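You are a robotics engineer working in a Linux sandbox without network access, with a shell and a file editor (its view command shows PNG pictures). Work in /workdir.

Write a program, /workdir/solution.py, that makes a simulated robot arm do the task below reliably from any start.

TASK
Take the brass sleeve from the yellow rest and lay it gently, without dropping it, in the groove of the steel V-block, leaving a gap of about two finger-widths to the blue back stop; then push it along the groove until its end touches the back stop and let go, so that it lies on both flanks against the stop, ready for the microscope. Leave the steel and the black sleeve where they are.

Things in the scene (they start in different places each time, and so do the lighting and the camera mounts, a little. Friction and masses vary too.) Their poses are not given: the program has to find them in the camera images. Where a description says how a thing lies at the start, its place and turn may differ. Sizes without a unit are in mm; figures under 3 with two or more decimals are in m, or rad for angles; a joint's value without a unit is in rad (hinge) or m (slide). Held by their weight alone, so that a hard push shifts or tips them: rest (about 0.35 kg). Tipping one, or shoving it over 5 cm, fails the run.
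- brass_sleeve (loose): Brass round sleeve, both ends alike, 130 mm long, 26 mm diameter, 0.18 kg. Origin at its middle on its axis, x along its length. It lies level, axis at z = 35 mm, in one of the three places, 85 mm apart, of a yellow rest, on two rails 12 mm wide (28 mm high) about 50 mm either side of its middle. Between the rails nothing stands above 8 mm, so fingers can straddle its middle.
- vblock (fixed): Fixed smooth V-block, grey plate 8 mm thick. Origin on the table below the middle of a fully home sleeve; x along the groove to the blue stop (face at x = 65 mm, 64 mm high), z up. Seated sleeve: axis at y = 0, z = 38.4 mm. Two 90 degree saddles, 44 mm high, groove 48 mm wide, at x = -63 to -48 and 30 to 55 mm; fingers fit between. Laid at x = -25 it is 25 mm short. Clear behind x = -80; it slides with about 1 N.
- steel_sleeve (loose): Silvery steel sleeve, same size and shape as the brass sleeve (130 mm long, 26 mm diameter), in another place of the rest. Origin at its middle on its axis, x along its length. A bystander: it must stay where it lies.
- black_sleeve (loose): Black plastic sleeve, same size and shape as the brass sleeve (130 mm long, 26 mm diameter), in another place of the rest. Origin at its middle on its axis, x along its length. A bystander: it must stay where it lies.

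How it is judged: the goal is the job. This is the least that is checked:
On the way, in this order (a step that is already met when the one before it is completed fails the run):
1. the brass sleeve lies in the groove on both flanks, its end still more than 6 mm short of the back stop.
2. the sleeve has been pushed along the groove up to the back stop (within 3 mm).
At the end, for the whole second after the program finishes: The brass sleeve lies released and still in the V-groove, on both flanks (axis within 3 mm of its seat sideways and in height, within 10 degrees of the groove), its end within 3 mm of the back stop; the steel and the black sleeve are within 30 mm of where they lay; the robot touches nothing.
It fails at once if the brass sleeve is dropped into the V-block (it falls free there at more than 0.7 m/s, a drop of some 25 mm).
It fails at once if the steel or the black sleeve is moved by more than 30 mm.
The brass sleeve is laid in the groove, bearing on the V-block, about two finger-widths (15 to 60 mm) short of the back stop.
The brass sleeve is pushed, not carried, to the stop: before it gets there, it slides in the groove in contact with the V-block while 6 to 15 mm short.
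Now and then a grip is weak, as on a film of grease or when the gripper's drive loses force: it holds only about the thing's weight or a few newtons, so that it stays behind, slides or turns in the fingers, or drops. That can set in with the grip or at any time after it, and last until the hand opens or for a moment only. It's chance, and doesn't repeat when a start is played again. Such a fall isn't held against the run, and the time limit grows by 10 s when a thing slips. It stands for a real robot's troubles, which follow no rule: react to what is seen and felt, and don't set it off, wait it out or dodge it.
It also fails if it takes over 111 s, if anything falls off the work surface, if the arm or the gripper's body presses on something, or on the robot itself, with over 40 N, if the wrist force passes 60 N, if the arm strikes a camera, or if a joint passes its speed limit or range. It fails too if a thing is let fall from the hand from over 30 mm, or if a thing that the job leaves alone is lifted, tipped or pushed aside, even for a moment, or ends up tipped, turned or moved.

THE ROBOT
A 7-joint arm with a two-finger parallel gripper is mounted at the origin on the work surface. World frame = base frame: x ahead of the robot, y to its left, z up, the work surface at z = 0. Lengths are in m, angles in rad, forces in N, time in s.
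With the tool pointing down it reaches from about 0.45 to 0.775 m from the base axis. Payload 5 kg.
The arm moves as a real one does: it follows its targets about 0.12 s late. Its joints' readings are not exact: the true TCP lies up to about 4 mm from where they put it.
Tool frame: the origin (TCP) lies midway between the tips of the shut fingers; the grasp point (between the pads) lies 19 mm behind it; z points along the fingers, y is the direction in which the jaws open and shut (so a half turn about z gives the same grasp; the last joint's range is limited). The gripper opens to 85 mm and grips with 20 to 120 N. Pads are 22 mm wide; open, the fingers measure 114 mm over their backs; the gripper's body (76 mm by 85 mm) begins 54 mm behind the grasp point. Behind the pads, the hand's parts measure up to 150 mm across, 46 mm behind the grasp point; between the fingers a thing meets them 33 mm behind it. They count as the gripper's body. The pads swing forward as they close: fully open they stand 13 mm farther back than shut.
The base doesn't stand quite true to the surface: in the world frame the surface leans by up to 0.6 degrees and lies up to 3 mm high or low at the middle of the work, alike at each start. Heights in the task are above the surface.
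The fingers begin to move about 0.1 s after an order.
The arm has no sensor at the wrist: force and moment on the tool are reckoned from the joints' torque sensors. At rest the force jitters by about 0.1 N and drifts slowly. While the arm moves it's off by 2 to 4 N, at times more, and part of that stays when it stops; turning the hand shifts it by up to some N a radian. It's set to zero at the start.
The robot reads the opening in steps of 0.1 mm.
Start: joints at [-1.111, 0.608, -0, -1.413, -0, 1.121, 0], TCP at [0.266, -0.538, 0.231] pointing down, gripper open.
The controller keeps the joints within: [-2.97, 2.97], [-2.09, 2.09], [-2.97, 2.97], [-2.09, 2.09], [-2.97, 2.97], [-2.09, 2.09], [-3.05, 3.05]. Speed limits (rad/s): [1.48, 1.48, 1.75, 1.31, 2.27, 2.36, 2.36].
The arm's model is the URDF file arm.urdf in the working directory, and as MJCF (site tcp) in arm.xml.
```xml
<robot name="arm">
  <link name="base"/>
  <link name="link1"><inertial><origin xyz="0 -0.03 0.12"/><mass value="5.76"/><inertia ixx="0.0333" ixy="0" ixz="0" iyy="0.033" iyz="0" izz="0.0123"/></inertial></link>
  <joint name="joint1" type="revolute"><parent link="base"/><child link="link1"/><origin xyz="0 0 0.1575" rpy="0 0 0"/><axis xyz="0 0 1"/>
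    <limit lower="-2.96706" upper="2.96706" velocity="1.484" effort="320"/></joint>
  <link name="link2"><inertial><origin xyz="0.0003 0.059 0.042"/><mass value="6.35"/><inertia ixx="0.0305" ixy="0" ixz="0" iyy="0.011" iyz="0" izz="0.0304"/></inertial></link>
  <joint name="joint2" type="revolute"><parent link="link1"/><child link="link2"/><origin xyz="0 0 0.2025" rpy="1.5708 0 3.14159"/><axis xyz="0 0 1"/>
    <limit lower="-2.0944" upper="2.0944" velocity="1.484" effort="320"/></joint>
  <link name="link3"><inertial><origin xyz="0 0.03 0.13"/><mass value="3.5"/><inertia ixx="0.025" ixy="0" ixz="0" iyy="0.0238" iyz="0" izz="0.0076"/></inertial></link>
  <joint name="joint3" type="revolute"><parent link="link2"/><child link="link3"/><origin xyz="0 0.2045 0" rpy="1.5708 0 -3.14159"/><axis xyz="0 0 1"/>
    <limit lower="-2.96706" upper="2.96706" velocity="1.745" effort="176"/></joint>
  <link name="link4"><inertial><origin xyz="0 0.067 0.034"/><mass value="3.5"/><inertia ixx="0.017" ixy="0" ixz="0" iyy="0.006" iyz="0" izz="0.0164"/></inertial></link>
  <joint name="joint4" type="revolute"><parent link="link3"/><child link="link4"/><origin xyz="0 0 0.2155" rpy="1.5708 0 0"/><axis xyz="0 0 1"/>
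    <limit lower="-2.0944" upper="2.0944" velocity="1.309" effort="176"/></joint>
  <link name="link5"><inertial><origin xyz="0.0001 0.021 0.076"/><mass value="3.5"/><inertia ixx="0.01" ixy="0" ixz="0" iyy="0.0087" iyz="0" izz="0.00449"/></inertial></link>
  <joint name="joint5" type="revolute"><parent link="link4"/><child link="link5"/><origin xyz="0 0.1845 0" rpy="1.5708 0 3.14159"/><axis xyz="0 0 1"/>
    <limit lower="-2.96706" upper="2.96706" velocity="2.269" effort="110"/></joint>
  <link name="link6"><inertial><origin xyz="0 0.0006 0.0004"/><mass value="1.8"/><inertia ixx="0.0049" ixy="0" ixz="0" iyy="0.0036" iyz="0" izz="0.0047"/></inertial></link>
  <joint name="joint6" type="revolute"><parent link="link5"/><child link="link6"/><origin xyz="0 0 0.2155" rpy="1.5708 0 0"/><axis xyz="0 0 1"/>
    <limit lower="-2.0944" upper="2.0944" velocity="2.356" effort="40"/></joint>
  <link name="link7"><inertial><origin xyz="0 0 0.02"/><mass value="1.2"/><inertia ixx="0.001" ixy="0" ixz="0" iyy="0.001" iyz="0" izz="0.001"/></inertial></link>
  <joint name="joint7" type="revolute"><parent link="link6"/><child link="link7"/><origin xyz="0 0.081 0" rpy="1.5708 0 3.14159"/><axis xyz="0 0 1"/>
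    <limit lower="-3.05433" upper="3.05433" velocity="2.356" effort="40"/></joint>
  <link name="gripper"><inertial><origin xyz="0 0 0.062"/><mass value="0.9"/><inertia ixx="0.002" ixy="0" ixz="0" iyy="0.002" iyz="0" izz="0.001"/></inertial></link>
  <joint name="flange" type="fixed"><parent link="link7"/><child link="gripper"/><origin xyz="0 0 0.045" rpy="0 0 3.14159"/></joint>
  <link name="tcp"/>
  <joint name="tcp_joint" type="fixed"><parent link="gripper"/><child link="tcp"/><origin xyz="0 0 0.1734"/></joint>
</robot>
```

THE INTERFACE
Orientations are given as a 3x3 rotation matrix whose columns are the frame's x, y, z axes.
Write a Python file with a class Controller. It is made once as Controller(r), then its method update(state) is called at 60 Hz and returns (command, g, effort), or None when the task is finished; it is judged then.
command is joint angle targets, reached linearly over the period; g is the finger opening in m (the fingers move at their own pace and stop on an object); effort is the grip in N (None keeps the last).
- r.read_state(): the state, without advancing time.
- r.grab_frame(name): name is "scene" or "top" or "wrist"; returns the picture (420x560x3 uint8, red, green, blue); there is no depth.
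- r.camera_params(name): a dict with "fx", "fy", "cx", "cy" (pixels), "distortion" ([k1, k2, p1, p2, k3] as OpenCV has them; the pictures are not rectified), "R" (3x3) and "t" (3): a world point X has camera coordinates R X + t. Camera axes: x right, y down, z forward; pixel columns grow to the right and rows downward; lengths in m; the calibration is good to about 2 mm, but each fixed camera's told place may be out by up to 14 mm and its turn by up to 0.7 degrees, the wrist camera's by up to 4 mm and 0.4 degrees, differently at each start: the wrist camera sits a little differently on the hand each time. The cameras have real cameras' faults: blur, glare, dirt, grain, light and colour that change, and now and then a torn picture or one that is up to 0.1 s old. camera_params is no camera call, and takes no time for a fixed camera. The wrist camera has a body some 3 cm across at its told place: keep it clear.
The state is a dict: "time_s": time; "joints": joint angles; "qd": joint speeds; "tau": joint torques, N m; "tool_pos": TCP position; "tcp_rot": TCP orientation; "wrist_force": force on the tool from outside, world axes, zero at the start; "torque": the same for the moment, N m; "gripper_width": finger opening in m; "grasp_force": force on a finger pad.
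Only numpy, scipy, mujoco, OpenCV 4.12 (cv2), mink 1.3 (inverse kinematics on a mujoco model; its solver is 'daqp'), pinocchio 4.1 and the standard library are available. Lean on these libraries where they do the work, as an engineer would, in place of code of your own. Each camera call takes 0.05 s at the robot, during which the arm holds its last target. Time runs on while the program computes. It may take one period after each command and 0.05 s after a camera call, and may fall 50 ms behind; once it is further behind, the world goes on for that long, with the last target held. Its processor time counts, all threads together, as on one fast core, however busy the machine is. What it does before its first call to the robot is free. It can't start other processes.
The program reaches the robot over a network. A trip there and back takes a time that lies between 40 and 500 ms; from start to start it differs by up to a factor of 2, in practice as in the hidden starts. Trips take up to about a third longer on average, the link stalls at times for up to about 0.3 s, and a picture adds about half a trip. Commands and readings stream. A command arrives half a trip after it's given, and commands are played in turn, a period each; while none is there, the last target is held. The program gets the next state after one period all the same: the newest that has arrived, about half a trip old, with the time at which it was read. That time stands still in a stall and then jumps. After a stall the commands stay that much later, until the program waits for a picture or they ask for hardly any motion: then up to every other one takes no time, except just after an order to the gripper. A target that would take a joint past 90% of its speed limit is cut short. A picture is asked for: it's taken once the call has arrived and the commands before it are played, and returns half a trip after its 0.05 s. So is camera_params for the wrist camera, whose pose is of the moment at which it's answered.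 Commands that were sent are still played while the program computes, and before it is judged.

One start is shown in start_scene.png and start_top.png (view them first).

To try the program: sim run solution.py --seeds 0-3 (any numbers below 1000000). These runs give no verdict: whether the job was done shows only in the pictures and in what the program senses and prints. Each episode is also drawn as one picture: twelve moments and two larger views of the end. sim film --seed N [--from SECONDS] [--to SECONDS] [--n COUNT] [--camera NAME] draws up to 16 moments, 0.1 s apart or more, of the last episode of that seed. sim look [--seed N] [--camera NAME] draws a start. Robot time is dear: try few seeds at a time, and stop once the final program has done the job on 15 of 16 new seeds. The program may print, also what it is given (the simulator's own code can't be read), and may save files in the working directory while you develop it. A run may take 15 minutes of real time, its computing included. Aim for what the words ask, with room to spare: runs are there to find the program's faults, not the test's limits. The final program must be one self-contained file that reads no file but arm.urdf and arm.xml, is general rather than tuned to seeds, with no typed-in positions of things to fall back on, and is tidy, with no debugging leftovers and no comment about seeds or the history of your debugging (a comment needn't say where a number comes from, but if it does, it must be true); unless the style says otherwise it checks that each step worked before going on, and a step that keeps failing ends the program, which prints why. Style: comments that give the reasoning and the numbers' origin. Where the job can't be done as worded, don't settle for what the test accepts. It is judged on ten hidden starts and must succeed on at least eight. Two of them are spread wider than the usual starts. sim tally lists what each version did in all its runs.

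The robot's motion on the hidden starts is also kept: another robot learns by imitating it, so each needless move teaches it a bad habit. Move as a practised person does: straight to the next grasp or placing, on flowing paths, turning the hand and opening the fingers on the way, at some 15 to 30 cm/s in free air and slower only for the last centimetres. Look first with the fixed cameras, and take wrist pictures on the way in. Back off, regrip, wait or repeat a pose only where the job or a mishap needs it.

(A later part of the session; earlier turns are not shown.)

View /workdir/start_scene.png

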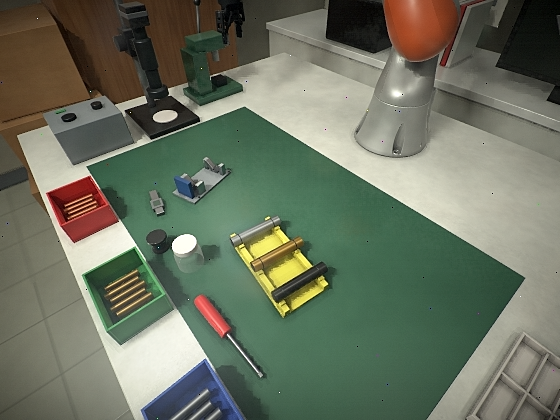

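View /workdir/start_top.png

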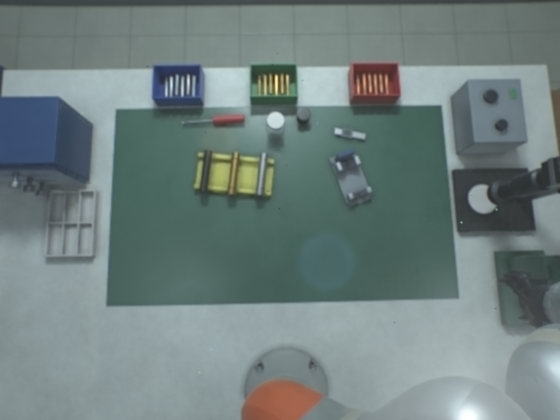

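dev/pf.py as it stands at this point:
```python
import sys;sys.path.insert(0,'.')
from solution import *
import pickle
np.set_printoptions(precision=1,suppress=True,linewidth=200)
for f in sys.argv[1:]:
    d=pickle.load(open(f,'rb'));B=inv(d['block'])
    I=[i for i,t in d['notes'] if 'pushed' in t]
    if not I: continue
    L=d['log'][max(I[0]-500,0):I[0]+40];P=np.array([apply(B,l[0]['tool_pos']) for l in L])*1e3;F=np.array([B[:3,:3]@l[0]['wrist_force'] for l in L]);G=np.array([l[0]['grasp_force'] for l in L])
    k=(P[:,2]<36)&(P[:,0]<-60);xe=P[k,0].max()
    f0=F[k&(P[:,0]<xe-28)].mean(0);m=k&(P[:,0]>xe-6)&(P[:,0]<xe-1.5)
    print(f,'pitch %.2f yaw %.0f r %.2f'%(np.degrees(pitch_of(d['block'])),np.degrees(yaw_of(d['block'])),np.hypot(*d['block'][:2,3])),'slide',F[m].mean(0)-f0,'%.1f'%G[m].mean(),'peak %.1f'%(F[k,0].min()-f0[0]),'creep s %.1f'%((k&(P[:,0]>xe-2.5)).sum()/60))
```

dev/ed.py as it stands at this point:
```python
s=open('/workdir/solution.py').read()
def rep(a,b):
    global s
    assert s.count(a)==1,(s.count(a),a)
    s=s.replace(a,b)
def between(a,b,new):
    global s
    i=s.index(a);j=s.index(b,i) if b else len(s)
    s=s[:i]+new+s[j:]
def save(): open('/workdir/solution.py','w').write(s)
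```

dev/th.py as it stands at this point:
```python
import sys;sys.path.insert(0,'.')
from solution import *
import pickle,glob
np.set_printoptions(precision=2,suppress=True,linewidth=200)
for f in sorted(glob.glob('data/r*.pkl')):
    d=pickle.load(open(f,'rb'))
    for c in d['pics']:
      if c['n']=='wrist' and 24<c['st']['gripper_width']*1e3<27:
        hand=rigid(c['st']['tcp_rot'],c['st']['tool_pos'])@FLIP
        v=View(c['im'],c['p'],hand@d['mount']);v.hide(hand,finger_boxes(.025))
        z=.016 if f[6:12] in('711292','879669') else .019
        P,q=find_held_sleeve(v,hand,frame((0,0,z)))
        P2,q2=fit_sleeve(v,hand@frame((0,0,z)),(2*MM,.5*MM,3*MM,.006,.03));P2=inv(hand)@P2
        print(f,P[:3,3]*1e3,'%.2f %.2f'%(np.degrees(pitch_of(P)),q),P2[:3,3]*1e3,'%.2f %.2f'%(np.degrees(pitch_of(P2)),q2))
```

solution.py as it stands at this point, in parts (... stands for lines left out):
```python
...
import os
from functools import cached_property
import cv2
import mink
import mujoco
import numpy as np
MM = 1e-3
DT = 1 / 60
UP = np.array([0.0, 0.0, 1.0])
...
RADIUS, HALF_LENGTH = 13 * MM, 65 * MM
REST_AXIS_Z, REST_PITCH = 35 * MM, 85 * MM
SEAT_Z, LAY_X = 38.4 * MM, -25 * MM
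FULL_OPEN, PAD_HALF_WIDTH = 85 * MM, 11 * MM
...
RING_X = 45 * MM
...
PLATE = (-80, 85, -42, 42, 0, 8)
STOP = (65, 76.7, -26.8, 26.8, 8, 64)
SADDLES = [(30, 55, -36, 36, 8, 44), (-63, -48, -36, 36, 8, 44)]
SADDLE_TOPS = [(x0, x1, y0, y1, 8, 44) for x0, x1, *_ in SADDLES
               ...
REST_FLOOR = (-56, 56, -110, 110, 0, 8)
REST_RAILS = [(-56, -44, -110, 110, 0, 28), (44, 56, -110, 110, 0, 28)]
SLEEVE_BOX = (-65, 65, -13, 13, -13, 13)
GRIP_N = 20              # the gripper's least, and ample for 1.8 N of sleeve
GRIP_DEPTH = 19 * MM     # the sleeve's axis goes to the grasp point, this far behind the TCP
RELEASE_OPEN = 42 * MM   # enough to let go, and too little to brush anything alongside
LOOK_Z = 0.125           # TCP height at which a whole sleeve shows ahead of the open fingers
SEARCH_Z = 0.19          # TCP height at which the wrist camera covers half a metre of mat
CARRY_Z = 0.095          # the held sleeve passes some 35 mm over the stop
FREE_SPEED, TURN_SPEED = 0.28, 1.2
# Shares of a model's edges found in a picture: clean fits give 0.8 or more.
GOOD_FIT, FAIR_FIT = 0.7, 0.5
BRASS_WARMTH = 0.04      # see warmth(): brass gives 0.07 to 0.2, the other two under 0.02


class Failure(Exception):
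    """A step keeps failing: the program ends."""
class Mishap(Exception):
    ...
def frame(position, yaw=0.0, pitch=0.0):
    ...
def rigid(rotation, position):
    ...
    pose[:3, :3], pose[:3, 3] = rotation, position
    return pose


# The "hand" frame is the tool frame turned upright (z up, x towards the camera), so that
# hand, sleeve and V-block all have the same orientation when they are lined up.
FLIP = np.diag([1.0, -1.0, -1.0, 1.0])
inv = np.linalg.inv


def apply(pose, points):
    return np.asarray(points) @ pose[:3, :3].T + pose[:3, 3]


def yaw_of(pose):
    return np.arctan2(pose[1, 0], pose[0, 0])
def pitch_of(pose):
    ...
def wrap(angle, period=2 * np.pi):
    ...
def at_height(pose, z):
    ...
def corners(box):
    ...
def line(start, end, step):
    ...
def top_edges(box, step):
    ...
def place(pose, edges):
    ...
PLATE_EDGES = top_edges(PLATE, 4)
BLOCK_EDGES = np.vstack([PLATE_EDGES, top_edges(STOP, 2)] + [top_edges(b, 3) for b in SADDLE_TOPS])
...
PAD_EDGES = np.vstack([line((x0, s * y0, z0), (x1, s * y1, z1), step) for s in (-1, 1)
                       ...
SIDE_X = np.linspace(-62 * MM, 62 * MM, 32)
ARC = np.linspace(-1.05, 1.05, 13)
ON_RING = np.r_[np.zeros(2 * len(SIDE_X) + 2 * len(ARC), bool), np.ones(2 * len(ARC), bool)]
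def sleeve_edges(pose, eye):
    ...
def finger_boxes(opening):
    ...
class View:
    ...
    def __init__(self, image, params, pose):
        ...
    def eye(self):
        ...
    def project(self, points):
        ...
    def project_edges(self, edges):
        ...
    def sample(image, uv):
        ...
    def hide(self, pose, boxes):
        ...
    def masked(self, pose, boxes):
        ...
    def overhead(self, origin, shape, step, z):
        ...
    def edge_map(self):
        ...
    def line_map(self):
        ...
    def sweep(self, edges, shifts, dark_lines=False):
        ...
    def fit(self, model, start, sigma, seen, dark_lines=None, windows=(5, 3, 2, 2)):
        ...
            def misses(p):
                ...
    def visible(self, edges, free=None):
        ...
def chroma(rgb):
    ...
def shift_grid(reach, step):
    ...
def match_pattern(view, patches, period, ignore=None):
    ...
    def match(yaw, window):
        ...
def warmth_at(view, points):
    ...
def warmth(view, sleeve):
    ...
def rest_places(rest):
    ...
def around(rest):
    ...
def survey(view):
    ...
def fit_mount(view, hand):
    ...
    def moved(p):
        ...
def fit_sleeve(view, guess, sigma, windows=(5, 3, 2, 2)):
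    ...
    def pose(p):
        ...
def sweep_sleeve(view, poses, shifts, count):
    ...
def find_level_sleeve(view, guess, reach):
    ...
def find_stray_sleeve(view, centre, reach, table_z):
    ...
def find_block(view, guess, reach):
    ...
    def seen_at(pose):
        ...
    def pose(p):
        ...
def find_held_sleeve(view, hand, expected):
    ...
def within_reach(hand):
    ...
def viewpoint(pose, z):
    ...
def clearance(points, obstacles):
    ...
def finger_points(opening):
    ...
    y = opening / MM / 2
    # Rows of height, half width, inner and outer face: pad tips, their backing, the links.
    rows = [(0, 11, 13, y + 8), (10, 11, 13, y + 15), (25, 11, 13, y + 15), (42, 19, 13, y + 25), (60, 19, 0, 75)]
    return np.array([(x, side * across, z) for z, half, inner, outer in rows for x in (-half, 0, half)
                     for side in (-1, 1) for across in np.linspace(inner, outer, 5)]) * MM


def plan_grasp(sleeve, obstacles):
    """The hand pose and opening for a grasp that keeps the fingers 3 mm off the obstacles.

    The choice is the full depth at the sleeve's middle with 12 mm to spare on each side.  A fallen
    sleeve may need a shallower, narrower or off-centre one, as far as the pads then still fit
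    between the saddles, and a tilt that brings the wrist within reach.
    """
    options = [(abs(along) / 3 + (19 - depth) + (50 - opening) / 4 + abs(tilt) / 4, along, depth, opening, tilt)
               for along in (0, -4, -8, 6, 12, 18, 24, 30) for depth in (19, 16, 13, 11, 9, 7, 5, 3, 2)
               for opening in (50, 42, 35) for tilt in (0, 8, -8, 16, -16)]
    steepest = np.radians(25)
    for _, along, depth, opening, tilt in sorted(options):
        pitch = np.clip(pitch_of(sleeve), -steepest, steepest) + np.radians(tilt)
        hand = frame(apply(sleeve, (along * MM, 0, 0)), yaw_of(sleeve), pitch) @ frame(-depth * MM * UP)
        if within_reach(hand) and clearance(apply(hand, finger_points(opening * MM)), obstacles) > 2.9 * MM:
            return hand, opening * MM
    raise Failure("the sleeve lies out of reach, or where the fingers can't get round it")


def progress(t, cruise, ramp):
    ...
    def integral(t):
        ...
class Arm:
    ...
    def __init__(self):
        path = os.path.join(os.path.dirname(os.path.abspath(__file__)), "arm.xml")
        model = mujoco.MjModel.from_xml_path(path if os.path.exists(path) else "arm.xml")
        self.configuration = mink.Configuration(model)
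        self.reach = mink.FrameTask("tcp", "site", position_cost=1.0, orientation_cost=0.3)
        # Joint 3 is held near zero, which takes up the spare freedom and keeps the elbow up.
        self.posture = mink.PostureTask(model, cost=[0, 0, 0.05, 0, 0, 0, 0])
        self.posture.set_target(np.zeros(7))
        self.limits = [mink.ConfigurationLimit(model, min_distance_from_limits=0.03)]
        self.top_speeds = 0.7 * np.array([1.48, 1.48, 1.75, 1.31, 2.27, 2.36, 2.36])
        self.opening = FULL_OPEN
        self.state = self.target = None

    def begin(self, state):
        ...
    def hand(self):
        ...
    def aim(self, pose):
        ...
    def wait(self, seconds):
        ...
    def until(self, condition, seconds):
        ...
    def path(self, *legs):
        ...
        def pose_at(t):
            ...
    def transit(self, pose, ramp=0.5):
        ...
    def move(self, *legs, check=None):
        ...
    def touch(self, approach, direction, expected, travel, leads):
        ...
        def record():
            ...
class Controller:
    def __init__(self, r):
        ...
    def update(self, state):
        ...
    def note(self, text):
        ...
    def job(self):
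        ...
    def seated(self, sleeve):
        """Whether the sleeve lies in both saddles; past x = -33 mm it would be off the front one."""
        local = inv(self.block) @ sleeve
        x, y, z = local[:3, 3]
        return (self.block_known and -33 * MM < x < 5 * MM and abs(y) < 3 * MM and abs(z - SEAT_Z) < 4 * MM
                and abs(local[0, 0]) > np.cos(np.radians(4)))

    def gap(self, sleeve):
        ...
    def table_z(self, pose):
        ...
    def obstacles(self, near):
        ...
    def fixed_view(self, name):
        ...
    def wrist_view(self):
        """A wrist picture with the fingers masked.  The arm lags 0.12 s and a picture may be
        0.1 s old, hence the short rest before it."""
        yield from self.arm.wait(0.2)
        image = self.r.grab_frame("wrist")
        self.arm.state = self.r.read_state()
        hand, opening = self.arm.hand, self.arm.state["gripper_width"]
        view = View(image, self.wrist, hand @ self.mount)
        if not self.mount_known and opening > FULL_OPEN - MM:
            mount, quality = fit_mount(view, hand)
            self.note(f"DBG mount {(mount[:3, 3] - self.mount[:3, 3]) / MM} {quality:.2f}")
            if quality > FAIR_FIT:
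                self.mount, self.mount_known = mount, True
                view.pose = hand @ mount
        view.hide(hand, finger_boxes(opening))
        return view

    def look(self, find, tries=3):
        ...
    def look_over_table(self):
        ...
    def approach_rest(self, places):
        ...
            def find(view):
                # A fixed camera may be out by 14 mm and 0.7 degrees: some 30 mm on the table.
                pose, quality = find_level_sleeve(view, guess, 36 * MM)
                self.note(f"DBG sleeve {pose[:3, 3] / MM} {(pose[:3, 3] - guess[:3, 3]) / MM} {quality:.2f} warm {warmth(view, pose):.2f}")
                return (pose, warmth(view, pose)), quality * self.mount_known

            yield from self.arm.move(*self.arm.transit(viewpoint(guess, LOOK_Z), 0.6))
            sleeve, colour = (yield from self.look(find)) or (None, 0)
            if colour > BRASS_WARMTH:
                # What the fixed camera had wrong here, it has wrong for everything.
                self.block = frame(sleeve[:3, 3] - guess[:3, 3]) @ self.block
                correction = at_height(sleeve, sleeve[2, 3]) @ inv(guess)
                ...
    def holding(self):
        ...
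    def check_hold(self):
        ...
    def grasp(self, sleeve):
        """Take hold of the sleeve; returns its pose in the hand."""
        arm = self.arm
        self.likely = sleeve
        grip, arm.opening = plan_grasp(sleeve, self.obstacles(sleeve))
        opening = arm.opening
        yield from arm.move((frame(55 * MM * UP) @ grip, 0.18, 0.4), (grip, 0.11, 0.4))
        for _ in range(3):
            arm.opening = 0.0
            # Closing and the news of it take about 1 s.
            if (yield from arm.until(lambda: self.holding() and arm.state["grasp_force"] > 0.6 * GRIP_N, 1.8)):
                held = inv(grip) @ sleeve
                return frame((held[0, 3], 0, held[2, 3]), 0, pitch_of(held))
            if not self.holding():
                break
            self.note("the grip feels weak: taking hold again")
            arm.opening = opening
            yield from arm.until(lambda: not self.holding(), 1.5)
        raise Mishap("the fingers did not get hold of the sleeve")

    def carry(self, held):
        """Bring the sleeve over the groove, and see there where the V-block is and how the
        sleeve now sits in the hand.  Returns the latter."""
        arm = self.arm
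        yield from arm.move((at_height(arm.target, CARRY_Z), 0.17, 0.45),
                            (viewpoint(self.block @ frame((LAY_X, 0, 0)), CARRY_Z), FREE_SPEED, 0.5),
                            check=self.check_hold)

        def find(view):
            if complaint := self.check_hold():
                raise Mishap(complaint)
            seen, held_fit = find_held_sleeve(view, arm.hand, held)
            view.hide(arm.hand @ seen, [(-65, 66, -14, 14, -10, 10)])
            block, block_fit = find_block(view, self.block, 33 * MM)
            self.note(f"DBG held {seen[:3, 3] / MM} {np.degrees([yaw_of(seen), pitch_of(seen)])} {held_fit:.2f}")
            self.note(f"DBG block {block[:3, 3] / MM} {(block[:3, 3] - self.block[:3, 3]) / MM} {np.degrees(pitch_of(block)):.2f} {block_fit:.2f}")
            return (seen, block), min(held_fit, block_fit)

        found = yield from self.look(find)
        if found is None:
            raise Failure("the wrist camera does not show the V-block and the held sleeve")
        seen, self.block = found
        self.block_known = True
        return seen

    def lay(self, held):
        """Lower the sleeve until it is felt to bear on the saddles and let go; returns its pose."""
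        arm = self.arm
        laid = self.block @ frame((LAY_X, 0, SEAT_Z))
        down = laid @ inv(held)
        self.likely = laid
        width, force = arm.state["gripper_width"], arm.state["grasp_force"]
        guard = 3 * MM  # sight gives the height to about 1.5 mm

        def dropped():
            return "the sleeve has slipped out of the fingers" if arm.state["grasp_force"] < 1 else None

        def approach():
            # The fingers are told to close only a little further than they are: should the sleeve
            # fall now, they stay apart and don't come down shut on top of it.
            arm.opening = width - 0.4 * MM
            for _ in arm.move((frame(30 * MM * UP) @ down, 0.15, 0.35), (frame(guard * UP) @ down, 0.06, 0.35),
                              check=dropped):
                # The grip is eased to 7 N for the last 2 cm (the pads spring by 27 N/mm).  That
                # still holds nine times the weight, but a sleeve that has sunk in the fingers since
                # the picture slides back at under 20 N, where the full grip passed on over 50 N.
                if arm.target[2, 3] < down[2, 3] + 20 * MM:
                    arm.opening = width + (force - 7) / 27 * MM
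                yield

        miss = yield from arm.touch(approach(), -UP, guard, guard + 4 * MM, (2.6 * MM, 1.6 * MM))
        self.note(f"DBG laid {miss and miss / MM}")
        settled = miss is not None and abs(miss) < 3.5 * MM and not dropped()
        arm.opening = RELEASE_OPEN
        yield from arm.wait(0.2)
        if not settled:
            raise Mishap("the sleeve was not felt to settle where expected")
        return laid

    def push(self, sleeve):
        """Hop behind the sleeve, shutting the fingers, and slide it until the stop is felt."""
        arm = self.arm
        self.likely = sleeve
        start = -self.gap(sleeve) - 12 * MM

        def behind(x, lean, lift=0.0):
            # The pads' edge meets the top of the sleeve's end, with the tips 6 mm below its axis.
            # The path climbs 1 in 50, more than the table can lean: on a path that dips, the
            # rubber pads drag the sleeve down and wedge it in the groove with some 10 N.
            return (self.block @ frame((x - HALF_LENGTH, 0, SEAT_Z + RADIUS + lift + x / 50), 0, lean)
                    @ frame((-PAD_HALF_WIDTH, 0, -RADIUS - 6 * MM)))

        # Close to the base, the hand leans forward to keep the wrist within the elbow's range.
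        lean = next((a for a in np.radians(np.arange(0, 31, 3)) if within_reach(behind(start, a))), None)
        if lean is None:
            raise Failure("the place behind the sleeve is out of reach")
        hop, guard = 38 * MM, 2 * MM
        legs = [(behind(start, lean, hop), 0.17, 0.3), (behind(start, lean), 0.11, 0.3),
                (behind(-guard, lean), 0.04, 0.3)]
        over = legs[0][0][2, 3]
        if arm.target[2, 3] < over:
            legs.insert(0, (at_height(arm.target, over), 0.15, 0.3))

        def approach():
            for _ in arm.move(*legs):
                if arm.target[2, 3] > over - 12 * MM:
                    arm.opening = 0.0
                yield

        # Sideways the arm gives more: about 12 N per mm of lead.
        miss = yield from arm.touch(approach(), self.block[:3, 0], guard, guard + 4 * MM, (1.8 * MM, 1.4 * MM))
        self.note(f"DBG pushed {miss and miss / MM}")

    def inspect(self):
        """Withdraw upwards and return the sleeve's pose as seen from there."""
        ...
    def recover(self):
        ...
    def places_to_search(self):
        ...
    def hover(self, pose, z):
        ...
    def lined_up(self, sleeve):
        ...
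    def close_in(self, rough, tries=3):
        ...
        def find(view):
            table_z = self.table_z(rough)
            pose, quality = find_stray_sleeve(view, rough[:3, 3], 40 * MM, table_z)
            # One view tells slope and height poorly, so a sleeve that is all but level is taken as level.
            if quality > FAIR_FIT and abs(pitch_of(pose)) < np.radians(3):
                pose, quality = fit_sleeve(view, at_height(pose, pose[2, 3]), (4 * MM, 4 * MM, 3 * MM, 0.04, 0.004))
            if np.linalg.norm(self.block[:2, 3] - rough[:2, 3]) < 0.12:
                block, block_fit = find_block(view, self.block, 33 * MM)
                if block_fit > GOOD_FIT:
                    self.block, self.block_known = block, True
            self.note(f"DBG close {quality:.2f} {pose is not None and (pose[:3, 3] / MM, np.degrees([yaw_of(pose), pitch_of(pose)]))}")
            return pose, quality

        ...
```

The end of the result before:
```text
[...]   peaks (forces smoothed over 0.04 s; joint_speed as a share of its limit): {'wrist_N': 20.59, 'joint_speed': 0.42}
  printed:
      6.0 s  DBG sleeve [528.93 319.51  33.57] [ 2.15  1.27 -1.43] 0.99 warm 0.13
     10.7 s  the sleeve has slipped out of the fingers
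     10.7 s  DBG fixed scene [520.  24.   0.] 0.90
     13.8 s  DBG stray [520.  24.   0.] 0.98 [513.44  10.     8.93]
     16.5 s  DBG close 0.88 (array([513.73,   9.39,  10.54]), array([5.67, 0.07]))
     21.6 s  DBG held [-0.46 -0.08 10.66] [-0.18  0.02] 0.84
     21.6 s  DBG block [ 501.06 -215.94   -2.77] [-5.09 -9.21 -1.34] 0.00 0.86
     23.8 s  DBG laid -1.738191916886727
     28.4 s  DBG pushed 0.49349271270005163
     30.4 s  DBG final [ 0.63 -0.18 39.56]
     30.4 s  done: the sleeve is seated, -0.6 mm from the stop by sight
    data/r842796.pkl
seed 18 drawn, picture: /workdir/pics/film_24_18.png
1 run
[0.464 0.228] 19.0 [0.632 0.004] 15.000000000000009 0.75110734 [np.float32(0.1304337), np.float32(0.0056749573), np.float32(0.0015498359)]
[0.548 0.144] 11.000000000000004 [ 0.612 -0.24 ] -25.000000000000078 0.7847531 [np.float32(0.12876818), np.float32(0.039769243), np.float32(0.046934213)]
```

```bash
cd /workdir; python dev/pf.py data/r{591886,990824,528208,957318,842796}.pkl; python - <<'E'
from solution import *
import pickle,glob
for f in sorted(glob.glob('data/r*.pkl')):
    d=pickle.load(open(f,'rb'));c=d['pics'][1];hand=rigid(c['st']['tcp_rot'],c['st']['tool_pos'])@FLIP
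    v=View(c['im'],c['p'],hand@d['mount']);v.hide(hand,finger_boxes(.085))
    P=rest_places(c['rest']);g=min(P,key=lambda p:np.linalg.norm(p[:2,3]-hand[:2,3]));s,q=find_level_sleeve(v,g,.036)
    o=[]
    for p in P:
        if .05<np.linalg.norm(p[:3,3]-g[:3,3])<.1:
            n,qq=find_level_sleeve(v,s@inv(g)@p,.006);o.append('%.3f(%.2f)'%(warmth(v,s@inv(g)@p),qq))
    print('%.3f %.2f'%(warmth(v,s),q),o)
E
PYTHONPATH=dev python - <<'E'
from ed import *
import ed,re
ed.s=re.sub(r'\n *self\.note\(f"DBG (mount|survey|sleeve|held|block|final|stray|fixed|close)[^\n]*','',ed.s)
rep('''        self.note(f"DBG laid {miss and miss / MM}")
''','')
rep('''            raise Mishap("the sleeve was not felt to settle where expected")
''','''            raise Mishap("the sleeve was not felt to settle where expected")
        self.note(f"laid: the saddles were felt {miss / MM:+.1f} mm from where they were seen")
''')
rep('''        self.note(f"DBG pushed {miss and miss / MM}")
''','''        self.note("pushed, but the stop was not felt" if miss is None else
                  f"pushed: the stop was felt {miss / MM:+.1f} mm from where it was seen")
''')
rep("about 12 N per mm of lead","about 10 N per mm of lead")
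rep("Sideways the arm gives more:","Along the groove the arm gives by itself:")
rep("import os\n","")
between("        path = os.path","        self.configuration = mink",'        model = mujoco.MjModel.from_xml_path("arm.xml")\n')
rep("self.arm.wait(0.2)\n        image","self.arm.wait(0.25)\n        image")
rep("abs(z - SEAT_Z) < 4 * MM","abs(z - SEAT_Z) < 5 * MM")
rep("def plan_grasp(sleeve, obstacles):","def plan_grasp(sleeve, goal, obstacles):")
rep("and a tilt that brings the wrist within reach.","and a tilt that keeps the wrist within reach here and at `goal`.")
rep("        if within_reach(hand) and clearance(apply(hand, finger_points(opening * MM)), obstacles) > 2.9 * MM:",
"        if (within_reach(hand) and within_reach(goal @ inv(sleeve) @ hand)\n                and clearance(apply(hand, finger_points(opening * MM)), obstacles) > 2.9 * MM):")
rep("plan_grasp(sleeve, self.obstacles(sleeve))","plan_grasp(sleeve, self.block @ LAID, self.obstacles(sleeve))")
rep("laid = self.block @ frame((LAY_X, 0, SEAT_Z))","laid = self.block @ LAID")
rep("viewpoint(self.block @ frame((LAY_X, 0, 0)), CARRY_Z)","viewpoint(self.block @ LAID, CARRY_Z)")
rep("inv = np.linalg.inv\n","inv = np.linalg.inv\nLAID = frame((LAY_X, 0, SEAT_Z))  # the sleeve in the V-block's frame, 25 mm short of the stop\n")
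rep('''            view.hide(arm.hand @ seen, [(-65, 66, -14, 14, -10, 10)])
''','''            if held_fit <= FAIR_FIT:
                # It is felt to be there; if it can't be made out, the eased grip makes laying safe.
                seen, held_fit = held, FAIR_FIT + 0.01
            view.hide(arm.hand @ seen, [SLEEVE_BOX])
''')
rep('"the wrist camera does not show the V-block and the held sleeve"','"the wrist camera does not show the V-block"')
rep('''            if np.linalg.norm(self.block[:2, 3] - rough[:2, 3]) < 0.12:
''','''            # Grasping beside the V-block needs its exact place.
            near_block = np.linalg.norm(self.block[:2, 3] - rough[:2, 3]) < 0.16
            if quality > FAIR_FIT and near_block and not self.block_known:
                view.hide(pose, [SLEEVE_BOX])
''')
rep("clean fits give 0.8 or more","clean fits give about 0.8 or more")
rep("correction = at_height(sleeve, sleeve[2, 3]) @ inv(guess)","correction = at_height(sleeve, sleeve[2, 3]) @ inv(guess)  # shift and turn")
save()
E
grep -n DBG solution.py; cat solution.py
```

```text
data/r591886.pkl pitch 0.00 yaw 15 r 0.56 slide [ 0.9 -0.2  0.1] 0.4 peak -12.2 creep s 1.4
data/r990824.pkl pitch 0.00 yaw -18 r 0.59 slide [-1.1 -0.4 -0.8] 0.4 peak -12.0 creep s 2.0
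data/r528208.pkl pitch 0.00 yaw -5 r 0.52 slide [-1.3  0.3 -0.5] 0.4 peak -11.0 creep s 1.9
data/r957318.pkl pitch 0.00 yaw -5 r 0.69 slide [-1.3  0.7 -1.3] 0.4 peak -14.6 creep s 1.9
data/r842796.pkl pitch 0.00 yaw -16 r 0.55 slide [-1.5  0.6 -0.1] 0.4 peak -11.9 creep s 2.0
0.166 0.99 ['0.007(0.99)']
0.162 0.99 ['0.011(0.97)']
0.146 0.98 ['0.011(0.46)', '-0.003(0.98)']
0.132 0.98 ['0.002(0.99)']
0.122 0.97 ['0.008(0.74)']
0.166 0.94 ['-0.000(0.97)', '-0.001(0.40)']
0.169 0.97 ['0.016(0.47)']
0.137 0.97 ['0.001(0.99)']
0.097 0.97 ['-0.039(0.99)', '-0.034(0.65)']
0.167 0.98 ['0.001(0.99)', '0.005(0.62)']
0.169 0.91 ['0.008(0.75)', '0.004(0.93)']
0.130 0.99 ['-0.002(0.83)']
0.077 0.98 ['0.002(0.59)']
0.157 0.96 ['0.014(0.00)']
0.128 0.99 ['0.019(0.00)']
0.145 0.98 ['0.033(0.26)']
0.192 0.99 ['0.047(0.80)', '0.035(0.97)']
0.169 1.00 ['0.017(0.96)', '0.011(0.27)']
0.145 0.98 ['-0.036(0.99)', '-0.023(0.16)']
"""Lay the brass sleeve in the V-block and push it home against the back stop.

The top camera places the rest and the V-block roughly.  One wrist picture above the sleeve
and one above the V-block place them to about a millimetre, by fitting their edges.  The last
millimetres of laying and of pushing are done by feel.  Lengths are in m, angles in rad.
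"""
from functools import cached_property

import cv2
import mink
import mujoco
import numpy as np

MM = 1e-3
DT = 1 / 60
UP = np.array([0.0, 0.0, 1.0])

# Sizes given in the task.
RADIUS, HALF_LENGTH = 13 * MM, 65 * MM
REST_AXIS_Z, REST_PITCH = 35 * MM, 85 * MM
SEAT_Z, LAY_X = 38.4 * MM, -25 * MM
FULL_OPEN, PAD_HALF_WIDTH = 85 * MM, 11 * MM
# Sizes measured in wrist pictures: the dark rings lie this far from a sleeve's middle.
RING_X = 45 * MM
# Boxes (x0, x1, y0, y1, z0, z1) in mm: the task's figures, completed from wrist pictures.
PLATE = (-80, 85, -42, 42, 0, 8)
STOP = (65, 76.7, -26.8, 26.8, 8, 64)
SADDLES = [(30, 55, -36, 36, 8, 44), (-63, -48, -36, 36, 8, 44)]
SADDLE_TOPS = [(x0, x1, y0, y1, 8, 44) for x0, x1, *_ in SADDLES
               for y0, y1 in ((-36, -23.5), (23.5, 36))]
REST_FLOOR = (-56, 56, -110, 110, 0, 8)
REST_RAILS = [(-56, -44, -110, 110, 0, 28), (44, 56, -110, 110, 0, 28)]

SLEEVE_BOX = (-65, 65, -13, 13, -13, 13)

GRIP_N = 20              # the gripper's least, and ample for 1.8 N of sleeve
GRIP_DEPTH = 19 * MM     # the sleeve's axis goes to the grasp point, this far behind the TCP
RELEASE_OPEN = 42 * MM   # enough to let go, and too little to brush anything alongside
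LOOK_Z = 0.125           # TCP height at which a whole sleeve shows ahead of the open fingers
SEARCH_Z = 0.19          # TCP height at which the wrist camera covers half a metre of mat
CARRY_Z = 0.095          # the held sleeve passes some 35 mm over the stop
FREE_SPEED, TURN_SPEED = 0.28, 1.2
# Shares of a model's edges found in a picture: clean fits give about 0.8 or more.
GOOD_FIT, FAIR_FIT = 0.7, 0.5
BRASS_WARMTH = 0.04      # see warmth(): brass gives 0.07 to 0.2, the other two under 0.02


class Failure(Exception):
    """A step keeps failing: the program ends."""


class Mishap(Exception):
    """The sleeve is not where it should be: look for it and go on from there."""


# ---------------------------------------------------------------------------- geometry

def frame(position, yaw=0.0, pitch=0.0):
    """4x4 pose whose x axis points along `yaw` and dips by `pitch`."""
    cy, sy, cp, sp = np.cos(yaw), np.sin(yaw), np.cos(pitch), np.sin(pitch)
    return np.array([[cy * cp, -sy, cy * sp, position[0]],
                     [sy * cp, cy, sy * sp, position[1]],
                     [-sp, 0, cp, position[2]],
                     [0, 0, 0, 1]])


def rigid(rotation, position):
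    pose = np.eye(4)
    pose[:3, :3], pose[:3, 3] = rotation, position
    return pose


# The "hand" frame is the tool frame turned upright (z up, x towards the camera), so that
# hand, sleeve and V-block all have the same orientation when they are lined up.
FLIP = np.diag([1.0, -1.0, -1.0, 1.0])
inv = np.linalg.inv
LAID = frame((LAY_X, 0, SEAT_Z))  # the sleeve in the V-block's frame, 25 mm short of the stop


def apply(pose, points):
    return np.asarray(points) @ pose[:3, :3].T + pose[:3, 3]


def yaw_of(pose):
    return np.arctan2(pose[1, 0], pose[0, 0])


def pitch_of(pose):
    return -np.arcsin(pose[2, 0])


def wrap(angle, period=2 * np.pi):
    return (angle + period / 2) % period - period / 2


def at_height(pose, z):
    """The level pose straight above or below `pose`."""
    return frame((pose[0, 3], pose[1, 3], z), yaw_of(pose))


def corners(box):
    return np.array([(x, y, z) for x in box[:2] for y in box[2:4] for z in box[4:]]) * MM


def line(start, end, step):
    """Samples along an edge given in mm, clear of its corners: rows of (point, tangent)."""
    start, span = np.array(start, float), np.subtract(end, start)
    length = np.linalg.norm(span)
    u = np.linspace(1.5 / length, 1 - 1.5 / length, max(3, int(length / step)))[:, None]
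    return np.hstack([(start + u * span) * MM, np.tile(span / length, (len(u), 1))])


def top_edges(box, step):
    x0, x1, y0, y1, _, z = box
    ring = [(x0, y0, z), (x1, y0, z), (x1, y1, z), (x0, y1, z)]
    return np.vstack([line(ring[i - 1], ring[i], step) for i in range(4)])


def place(pose, edges):
    return np.hstack([apply(pose, edges[:, :3]), edges[:, 3:] @ pose[:3, :3].T])


PLATE_EDGES = top_edges(PLATE, 4)
BLOCK_EDGES = np.vstack([PLATE_EDGES, top_edges(STOP, 2)] + [top_edges(b, 3) for b in SADDLE_TOPS])

# Outline of the fully open pads in the hand frame, read from wrist pictures.  Their corners
# are rounded, so the tip's front edge shows higher than the 13 mm of the tip itself.
PAD_EDGES = np.vstack([line((x0, s * y0, z0), (x1, s * y1, z1), step) for s in (-1, 1)
                       for (x0, y0, z0), (x1, y1, z1), step in (
                           ((11, 42.5, 17.6), (11, 50, 17.6), 0.7),
                           ((11, 49, 18), (11, 49, 34), 1.5),
                           ((7, 42.7, 13), (-7, 42.7, 13), 1.5),
                           ((-11, 42.7, 18), (-11, 42.7, 42), 2))]
                      + [line((12.3, -15, 76), (12.3, 15, 76), 2)])

SIDE_X = np.linspace(-62 * MM, 62 * MM, 32)
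ARC = np.linspace(-1.05, 1.05, 13)
ON_RING = np.r_[np.zeros(2 * len(SIDE_X) + 2 * len(ARC), bool), np.ones(2 * len(ARC), bool)]


def sleeve_edges(pose, eye):
    """A sleeve's two outlines, then the arcs of its ends and rings that face `eye`."""
    _, ey, ez = (eye - pose[:3, 3]) @ pose[:3, :3]
    facing, grazing = np.arctan2(ez, ey), np.arccos(RADIUS / np.hypot(ey, ez))
    x = np.r_[SIDE_X, SIDE_X, np.repeat([-HALF_LENGTH, HALF_LENGTH, -RING_X, RING_X], len(ARC))]
    angle = facing + np.r_[np.repeat([-grazing, grazing], len(SIDE_X)), np.tile(ARC, 4)]
    arc = np.arange(len(x)) >= 2 * len(SIDE_X)
    c, s = np.cos(angle), np.sin(angle)
    return place(pose, np.column_stack([x, RADIUS * c, RADIUS * s, ~arc, -s * arc, c * arc]))


def finger_boxes(opening):
    """Boxes in the hand frame that cover the fingers and the gripper's body, for masking."""
    y = opening / MM / 2
    tip = 57.2 - np.sqrt(57.5 ** 2 - (y - 5.6) ** 2)  # swing of a link: 0 shut, 13 mm open
    boxes = [(-40, 13, -45, 45, 75, 100)]
    for s in (-1, 1):
        boxes += [(-12, 12, s * (y - 1), s * (y + 15), tip, tip + 45),
                  (-19, 19, s * (y + 2), s * 75, tip + 42, 90)]
    return boxes


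# ------------------------------------------------------------------------------ vision

class View:
    """A picture with its lens distortion removed, and the camera's pose in the world."""

    def __init__(self, image, params, pose):
        self.K = np.array([[params["fx"], 0, params["cx"]], [0, params["fy"], params["cy"]], [0, 0, 1]])
        image = cv2.undistort(image, self.K, np.asarray(params["distortion"], float))
        self.rgb = cv2.GaussianBlur(image.astype(np.float32), (0, 0), 0.7)
        # Brightness and two colour differences; the latter count extra, since shadows and
        # highlights hardly show in them and brass on yellow shows in little else.
        self.planes = cv2.transform(self.rgb, np.array([[.33, .33, .33], [1.2, -1.2, 0], [.4, .4, -.8]]))
        self.pose = pose
        self.free = np.zeros(image.shape[:2], np.uint8)
        self.free[6:-6, 6:-6] = 1
        # An edge counts once it stands well above the grain (grey levels per pixel).
        grain = np.median(np.linalg.norm(np.diff(self.planes[::4], axis=1), axis=2))
        self.faint = max(2.0, 2.2 * grain)

    @property
    def eye(self):
        return self.pose[:3, 3]

    def project(self, points):
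        p = ((points - self.eye) @ self.pose[:3, :3]) @ self.K.T
        return p[..., :2] / p[..., 2:]

    def project_edges(self, edges):
        """Pixel positions and unit normals of edge samples."""
        uv = self.project(edges[..., :3])
        t = self.project(edges[..., :3] + MM * edges[..., 3:]) - uv
        return uv, t[..., ::-1] * (1, -1) / (np.linalg.norm(t, axis=-1, keepdims=True) + 1e-9)

    @staticmethod
    def sample(image, uv):
        uv = uv.astype(np.float32)
        values = cv2.remap(image, uv.reshape(len(uv), -1, 2), None, cv2.INTER_LINEAR)
        return values.reshape(uv.shape[:-1] + image.shape[2:])

    def hide(self, pose, boxes):
        """Leave out the pixels that `boxes` at `pose` cover from now on."""
        self.free = self.masked(pose, boxes)
        for name in ("edge_map", "line_map"):
            self.__dict__.pop(name, None)

    def masked(self, pose, boxes):
        """The usable pixels, less those that `boxes` at `pose` cover."""
        free = self.free.copy()
        for box in boxes:
            hull = cv2.convexHull(self.project(apply(pose, corners(box))).astype(np.int32))
            cv2.fillConvexPoly(free, hull, 0)
        return free

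    def overhead(self, origin, shape, step, z):
        """The picture laid on the plane at height z: rows run along x, columns along y."""
        x, y = np.mgrid[:shape[0], :shape[1]] * step
        uv = self.project(np.dstack([x + origin[0], y + origin[1], np.full(shape, z)]))
        return cv2.remap(self.rgb, uv.astype(np.float32), None, cv2.INTER_LINEAR,
                         borderMode=cv2.BORDER_REPLICATE)

    @cached_property
    def edge_map(self):
        """Evidence of edges, as the cosine and sine of twice their normal's angle: the pair has
        length 1 on any clear edge, whatever its contrast, and 0 on plain surfaces."""
        gx = cv2.Sobel(self.planes, -1, 1, 0, scale=1 / 8)
        gy = cv2.Sobel(self.planes, -1, 0, 1, scale=1 / 8)
        xx, yy, xy = (cv2.transform(a * b, np.ones((1, 3))) for a, b in ((gx, gx), (gy, gy), (gx, gy)))
        weight = self.free / (xx + yy + (2 * self.faint) ** 2)
        return cv2.GaussianBlur(cv2.merge([(xx - yy) * weight, 2 * xy * weight]), (0, 0), 1.8)

    @cached_property
    def line_map(self):
        """The same for thin dark lines: pixels darker than those 2 pixels off on both sides."""
        grey = self.planes[..., 0]
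        depth = []
        for step in ((0, 2), (2, 2), (2, 0), (2, -2)):
            sides = np.minimum(np.roll(grey, step, (0, 1)), np.roll(grey, np.negative(step), (0, 1)))
            d = np.maximum(sides - grey, 0) ** 2
            depth.append(self.free * d / (d + (3 * self.faint) ** 2))
        return 2 * cv2.GaussianBlur(cv2.merge([depth[0] - depth[2], depth[1] - depth[3]]), (0, 0), 1.8)

    def sweep(self, edges, shifts, dark_lines=False):
        """Evidence for `edges` moved by each of `shifts`, which are small enough to leave
        the edges' directions in the picture as they are."""
        _, n = self.project_edges(edges)
        double = np.column_stack([n[:, 0] ** 2 - n[:, 1] ** 2, 2 * n[:, 0] * n[:, 1]])
        to_pixels = self.pose[:3, :3] @ self.K.T
        points, moves = (np.float32(a @ to_pixels).T for a in (edges[:, :3] - self.eye, shifts))
        u, v, w = (points[k] + moves[k][:, None] for k in range(3))
        values = cv2.remap(self.line_map if dark_lines else self.edge_map, u / w, v / w, cv2.INTER_NEAREST)
        return values.reshape(len(shifts), -1) @ double.ravel().astype(np.float32) / len(edges)

    def fit(self, model, start, sigma, seen, dark_lines=None, windows=(5, 3, 2, 2)):
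        """Adjust parameters until the edges `model(parameters)` lie on edges in the picture.

        `sigma` is the spread expected about `start`, `seen` says which samples are not hidden,
        and `dark_lines` which are thin dark lines instead of steps.  Returns the parameters
        and, for each sample, whether the picture bears it out to within a pixel.
        """
        x, start, sigma = np.array(start, float), np.array(start, float), np.array(sigma)
        for window in windows:
            uv, n = self.project_edges(model(x))
            s = np.arange(-window - 2, window + 2.01, 0.5)
            across = uv[:, None] + s[:, None] * n[:, None]
            along = (n[:, ::-1] * (1, -1))[:, None]
            profile = sum(self.sample(self.planes, across + k * along) for k in (-1, 0, 1)) / 3
            strength = np.linalg.norm(profile[:, 5:-3] - profile[:, 3:-5], axis=2)
            if dark_lines is not None:
                # A ring is about 1.3 mm wide: its middle is compared with the surface on either side.
                distance = np.linalg.norm(model(x)[dark_lines, :3] - self.eye, axis=1)
                width = np.maximum(1.3 * MM * self.K[0, 0] / distance, 2.0)[:, None, None]
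                at, outwards = across[dark_lines, 4:-4], width * n[dark_lines, None]
                left, *middle, right = (self.sample(self.planes, at + k * outwards)[..., 0]
                                        for k in (-1, -0.35, 0, 0.35, 1))
                strength[dark_lines] = np.minimum(left, right) - sum(middle) / 3
            s, left, mid, right = s[5:-5], strength[:, :-2], strength[:, 1:-1], strength[:, 2:]
            peaks = np.where((mid >= left) & (mid > right) & (mid > self.faint), np.sqrt(abs(mid)), 0)
            best = (np.arange(len(uv)), (peaks * np.exp(-0.5 * (s / window * 1.5) ** 2)).argmax(1))
            found = seen & (peaks[best] > 0)
            bend = np.minimum(left[best] - 2 * mid[best] + right[best], -1e-6)
            offset = s[best[1]] + np.clip(0.25 * (left[best] - right[best]) / bend, -0.25, 0.25)
            target = uv + offset[:, None] * n

            def misses(p):
                return ((self.project(model(p)[:, :3]) - target) * n).sum(1)

            # Reweighted least squares on the linearised misses, so that false edges fade out.
            miss = misses(x)
            slopes = np.column_stack([(misses(x + 0.01 * d) - miss) / 0.01 for d in np.diag(sigma)])
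            step = np.zeros(len(x))
            for _ in range(4):
                weighted = slopes.T * found / (1 + ((miss + slopes @ step) / (window / 4)) ** 2)
< truncated lines 319-756 >
...      return
                self.note("the sleeve is not home yet")
            except Mishap as mishap:
                self.note(str(mishap))
                sleeve = yield from self.recover()
        raise Failure("the sleeve is not home after five tries")

    def seated(self, sleeve):
        """Whether the sleeve lies in both saddles; past x = -33 mm it would be off the front one."""
        local = inv(self.block) @ sleeve
        x, y, z = local[:3, 3]
        return (self.block_known and -33 * MM < x < 5 * MM and abs(y) < 3 * MM and abs(z - SEAT_Z) < 5 * MM
                and abs(local[0, 0]) > np.cos(np.radians(4)))

    def gap(self, sleeve):
        return -(inv(self.block) @ sleeve)[0, 3]

    def table_z(self, pose):
        """The surface's height under `pose`, taken from the nearer fixture."""
        known = [self.rest, self.block] if self.block_known else [self.rest]
        return min(known, key=lambda f: np.linalg.norm(f[:3, 3] - pose[:3, 3]))[2, 3]

    def obstacles(self, near):
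        return ([(at_height(near, self.table_z(near)), (-500, 500, -500, 500, -500, 0))]
                + [(self.rest, box) for box in [REST_FLOOR] + REST_RAILS]
                + [(self.block, box) for box in [PLATE, STOP] + SADDLES]
                + [(pose, SLEEVE_BOX) for pose in self.bystanders])

    # Looking

    def fixed_view(self, name):
        params = self.r.camera_params(name)
        return View(self.r.grab_frame(name), params, inv(rigid(params["R"], params["t"])))

    def wrist_view(self):
        """A wrist picture with the fingers masked.  The arm lags 0.12 s and a picture may be
        0.1 s old, hence the short rest before it."""
        yield from self.arm.wait(0.25)
        image = self.r.grab_frame("wrist")
        self.arm.state = self.r.read_state()
        hand, opening = self.arm.hand, self.arm.state["gripper_width"]
        view = View(image, self.wrist, hand @ self.mount)
        if not self.mount_known and opening > FULL_OPEN - MM:
            mount, quality = fit_mount(view, hand)
            if quality > FAIR_FIT:
                self.mount, self.mount_known = mount, True
                view.pose = hand @ mount
        view.hide(hand, finger_boxes(opening))
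        return view

    def look(self, find, tries=3):
        """What `find(view)` makes of a wrist picture, or None if it keeps fitting badly.  A poor
        fit earns a second picture (it may be torn) and then one from aside (glare or dirt)."""
        results = []
        for attempt in range(tries):
            if attempt == 2:
                yield from self.arm.move((frame((0, 25 * MM, 15 * MM)) @ self.arm.target, 0.15, 0.3))
            results.append(find((yield from self.wrist_view())))
            if results[-1][1] > GOOD_FIT:
                break
        result, quality = max(results, key=lambda r: r[1])
        return result if quality > FAIR_FIT else None

    def look_over_table(self):
        """Place the rest and the V-block roughly.  Returns the rest's three places, the one
        most like brass first."""
        for name in ("top", "scene", "top", "scene"):
            view = self.fixed_view(name)
            self.rest, self.block, quality = survey(view)
            if quality > FAIR_FIT:
                return sorted(rest_places(self.rest), key=lambda pose: -warmth(view, pose))
        raise Failure("the fixed cameras do not show the rest and the V-block")

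    # Steps

    def approach_rest(self, places):
        """Go over the brass sleeve and return its pose."""
        for guess in places:
            def find(view):
                # A fixed camera may be out by 14 mm and 0.7 degrees: some 30 mm on the table.
                pose, quality = find_level_sleeve(view, guess, 36 * MM)
                return (pose, warmth(view, pose)), quality * self.mount_known

            yield from self.arm.move(*self.arm.transit(viewpoint(guess, LOOK_Z), 0.6))
            sleeve, colour = (yield from self.look(find)) or (None, 0)
            if colour > BRASS_WARMTH:
                # What the fixed camera had wrong here, it has wrong for everything.
                self.block = frame(sleeve[:3, 3] - guess[:3, 3]) @ self.block
                correction = at_height(sleeve, sleeve[2, 3]) @ inv(guess)  # shift and turn
                self.rest = correction @ self.rest
                self.bystanders = [correction @ pose for pose in places if pose is not guess]
                return sleeve
        raise Failure("the wrist camera does not show a brass sleeve on the rest")

    def holding(self):
        return abs(self.arm.state["gripper_width"] - 2 * RADIUS) < 3 * MM

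    def check_hold(self):
        if not self.holding():
            return "the sleeve has slipped out of the fingers"
        hand = self.arm.hand
        if hand[2, 3] > self.likely[2, 3] + 25 * MM:  # lower down, it would drop back into its place
            self.likely = at_height(hand, self.table_z(hand) + RADIUS)
        return None

    def grasp(self, sleeve):
        """Take hold of the sleeve; returns its pose in the hand."""
        arm = self.arm
        self.likely = sleeve
        grip, arm.opening = plan_grasp(sleeve, self.block @ LAID, self.obstacles(sleeve))
        opening = arm.opening
        yield from arm.move((frame(55 * MM * UP) @ grip, 0.18, 0.4), (grip, 0.11, 0.4))
        for _ in range(3):
            arm.opening = 0.0
            # Closing and the news of it take about 1 s.
            if (yield from arm.until(lambda: self.holding() and arm.state["grasp_force"] > 0.6 * GRIP_N, 1.8)):
                held = inv(grip) @ sleeve
                return frame((held[0, 3], 0, held[2, 3]), 0, pitch_of(held))
            if not self.holding():
                break
            self.note("the grip feels weak: taking hold again")
            arm.opening = opening
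            yield from arm.until(lambda: not self.holding(), 1.5)
        raise Mishap("the fingers did not get hold of the sleeve")

    def carry(self, held):
        """Bring the sleeve over the groove, and see there where the V-block is and how the
        sleeve now sits in the hand.  Returns the latter."""
        arm = self.arm
        yield from arm.move((at_height(arm.target, CARRY_Z), 0.17, 0.45),
                            (viewpoint(self.block @ LAID, CARRY_Z), FREE_SPEED, 0.5),
                            check=self.check_hold)

        def find(view):
            if complaint := self.check_hold():
                raise Mishap(complaint)
            seen, held_fit = find_held_sleeve(view, arm.hand, held)
            if held_fit <= FAIR_FIT:
                # It is felt to be there; if it can't be made out, the eased grip makes laying safe.
                seen, held_fit = held, FAIR_FIT + 0.01
            view.hide(arm.hand @ seen, [SLEEVE_BOX])
            block, block_fit = find_block(view, self.block, 33 * MM)
            return (seen, block), min(held_fit, block_fit)

        found = yield from self.look(find)
        if found is None:
            raise Failure("the wrist camera does not show the V-block")
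        seen, self.block = found
        self.block_known = True
        return seen

    def lay(self, held):
        """Lower the sleeve until it is felt to bear on the saddles and let go; returns its pose."""
        arm = self.arm
        laid = self.block @ LAID
        down = laid @ inv(held)
        self.likely = laid
        width, force = arm.state["gripper_width"], arm.state["grasp_force"]
        guard = 3 * MM  # sight gives the height to about 1.5 mm

        def dropped():
            return "the sleeve has slipped out of the fingers" if arm.state["grasp_force"] < 1 else None

        def approach():
            # The fingers are told to close only a little further than they are: should the sleeve
            # fall now, they stay apart and don't come down shut on top of it.
            arm.opening = width - 0.4 * MM
            for _ in arm.move((frame(30 * MM * UP) @ down, 0.15, 0.35), (frame(guard * UP) @ down, 0.06, 0.35),
                              check=dropped):
                # The grip is eased to 7 N for the last 2 cm (the pads spring by 27 N/mm).  That
                # still holds nine times the weight, but a sleeve that has sunk in the fingers since
                # the picture slides back at under 20 N, where the full grip passed on over 50 N.
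                if arm.target[2, 3] < down[2, 3] + 20 * MM:
                    arm.opening = width + (force - 7) / 27 * MM
                yield

        miss = yield from arm.touch(approach(), -UP, guard, guard + 4 * MM, (2.6 * MM, 1.6 * MM))
        settled = miss is not None and abs(miss) < 3.5 * MM and not dropped()
        arm.opening = RELEASE_OPEN
        yield from arm.wait(0.2)
        if not settled:
            raise Mishap("the sleeve was not felt to settle where expected")
        self.note(f"laid: the saddles were felt {miss / MM:+.1f} mm from where they were seen")
        return laid

    def push(self, sleeve):
        """Hop behind the sleeve, shutting the fingers, and slide it until the stop is felt."""
        arm = self.arm
        self.likely = sleeve
        start = -self.gap(sleeve) - 12 * MM

        def behind(x, lean, lift=0.0):
            # The pads' edge meets the top of the sleeve's end, with the tips 6 mm below its axis.
            # The path climbs 1 in 50, more than the table can lean: on a path that dips, the
            # rubber pads drag the sleeve down and wedge it in the groove with some 10 N.
            return (self.block @ frame((x - HALF_LENGTH, 0, SEAT_Z + RADIUS + lift + x / 50), 0, lean)
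                    @ frame((-PAD_HALF_WIDTH, 0, -RADIUS - 6 * MM)))

        # Close to the base, the hand leans forward to keep the wrist within the elbow's range.
        lean = next((a for a in np.radians(np.arange(0, 31, 3)) if within_reach(behind(start, a))), None)
        if lean is None:
            raise Failure("the place behind the sleeve is out of reach")
        hop, guard = 38 * MM, 2 * MM
        legs = [(behind(start, lean, hop), 0.17, 0.3), (behind(start, lean), 0.11, 0.3),
                (behind(-guard, lean), 0.04, 0.3)]
        over = legs[0][0][2, 3]
        if arm.target[2, 3] < over:
            legs.insert(0, (at_height(arm.target, over), 0.15, 0.3))

        def approach():
            for _ in arm.move(*legs):
                if arm.target[2, 3] > over - 12 * MM:
                    arm.opening = 0.0
                yield

        # Along the groove the arm gives by itself: about 10 N per mm of lead.
        miss = yield from arm.touch(approach(), self.block[:3, 0], guard, guard + 4 * MM, (1.8 * MM, 1.4 * MM))
        self.note("pushed, but the stop was not felt" if miss is None else
                  f"pushed: the stop was felt {miss / MM:+.1f} mm from where it was seen")

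    def inspect(self):
        """Withdraw upwards and return the sleeve's pose as seen from there."""
        arm = self.arm
        back = frame(-6 * MM * self.block[:3, 0]) @ arm.target
        yield from arm.move((back, 0.05, 0.2), (frame(45 * MM * UP) @ back, 0.15, 0.3),
                            (viewpoint(self.block @ frame((-40 * MM, 0, 0)), LOOK_Z), 0.2, 0.4))
        sleeve = yield from self.look(
            lambda view: find_level_sleeve(view, self.block @ frame((-10 * MM, 0, SEAT_Z)), 21 * MM))
        if sleeve is None:
            raise Mishap("the sleeve does not show in the groove")
        return sleeve

    # Recovery

    def recover(self):
        """Find the brass sleeve wherever it now lies and return its pose."""
        arm = self.arm
        if self.holding():
            arm.opening = RELEASE_OPEN
            yield from arm.wait(0.2)
        if self.likely[2, 3] > self.table_z(self.likely) + 2 * RADIUS:
            # It was lost on a fixture, and has most likely stayed there.
            sleeve = yield from self.close_in(self.likely, tries=1)
            if sleeve is not None:
                return sleeve
        for spot in self.places_to_search():
            yield from self.hover(frame(spot[:3, 3], yaw_of(arm.target)), SEARCH_Z)
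            view = yield from self.wrist_view()
            rough, quality = find_stray_sleeve(view, arm.target[:3, 3], 0.24, self.table_z(spot))
            if quality > FAIR_FIT:
                sleeve = yield from self.close_in(rough)
                if sleeve is not None:
                    return sleeve
        raise Failure("the brass sleeve can't be found")

    def places_to_search(self):
        """Where it fell, then whatever looks like it to the fixed cameras, then the fixtures."""
        yield self.likely
        for name in ("scene", "top"):
            spot, quality = match_pattern(self.fixed_view(name), [(SLEEVE_BOX, (0.15, 0.15))], np.pi,
                                          around(self.rest))
            if quality > FAIR_FIT:
                yield spot
        yield self.rest
        yield self.block

    def hover(self, pose, z):
        """Go over `pose` for a look, rising clear first and opening the fingers once up."""
        arm = self.arm
        legs = [(viewpoint(pose, z), FREE_SPEED, 0.5)]
        if arm.target[2, 3] < CARRY_Z - 15 * MM:
            legs.insert(0, (at_height(arm.target, CARRY_Z), 0.15, 0.4))
        for _ in arm.move(*legs):
            if arm.target[2, 3] > CARRY_Z - 15 * MM:
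                arm.opening = FULL_OPEN
            yield

    def lined_up(self, sleeve):
        """The same sleeve, with the end that is nearer to the groove's direction as its front."""
        return sleeve if sleeve[:3, 0] @ self.block[:3, 0] > 0 else sleeve @ frame((0, 0, 0), np.pi)

    def close_in(self, rough, tries=3):
        """Go over a stray sleeve and return its exact pose, or None if it isn't there."""
        def find(view):
            table_z = self.table_z(rough)
            pose, quality = find_stray_sleeve(view, rough[:3, 3], 40 * MM, table_z)
            # One view tells slope and height poorly, so a sleeve that is all but level is taken as level.
            if quality > FAIR_FIT and abs(pitch_of(pose)) < np.radians(3):
                pose, quality = fit_sleeve(view, at_height(pose, pose[2, 3]), (4 * MM, 4 * MM, 3 * MM, 0.04, 0.004))
            # Grasping beside the V-block needs its exact place.
            near_block = np.linalg.norm(self.block[:2, 3] - rough[:2, 3]) < 0.16
            if quality > FAIR_FIT and near_block and not self.block_known:
                view.hide(pose, [SLEEVE_BOX])
                block, block_fit = find_block(view, self.block, 33 * MM)
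                if block_fit > GOOD_FIT:
                    self.block, self.block_known = block, True
            return pose, quality

        yield from self.hover(self.lined_up(rough), LOOK_Z + 10 * MM)
        sleeve = yield from self.look(find, tries)
        return None if sleeve is None else self.lined_up(sleeve)
```

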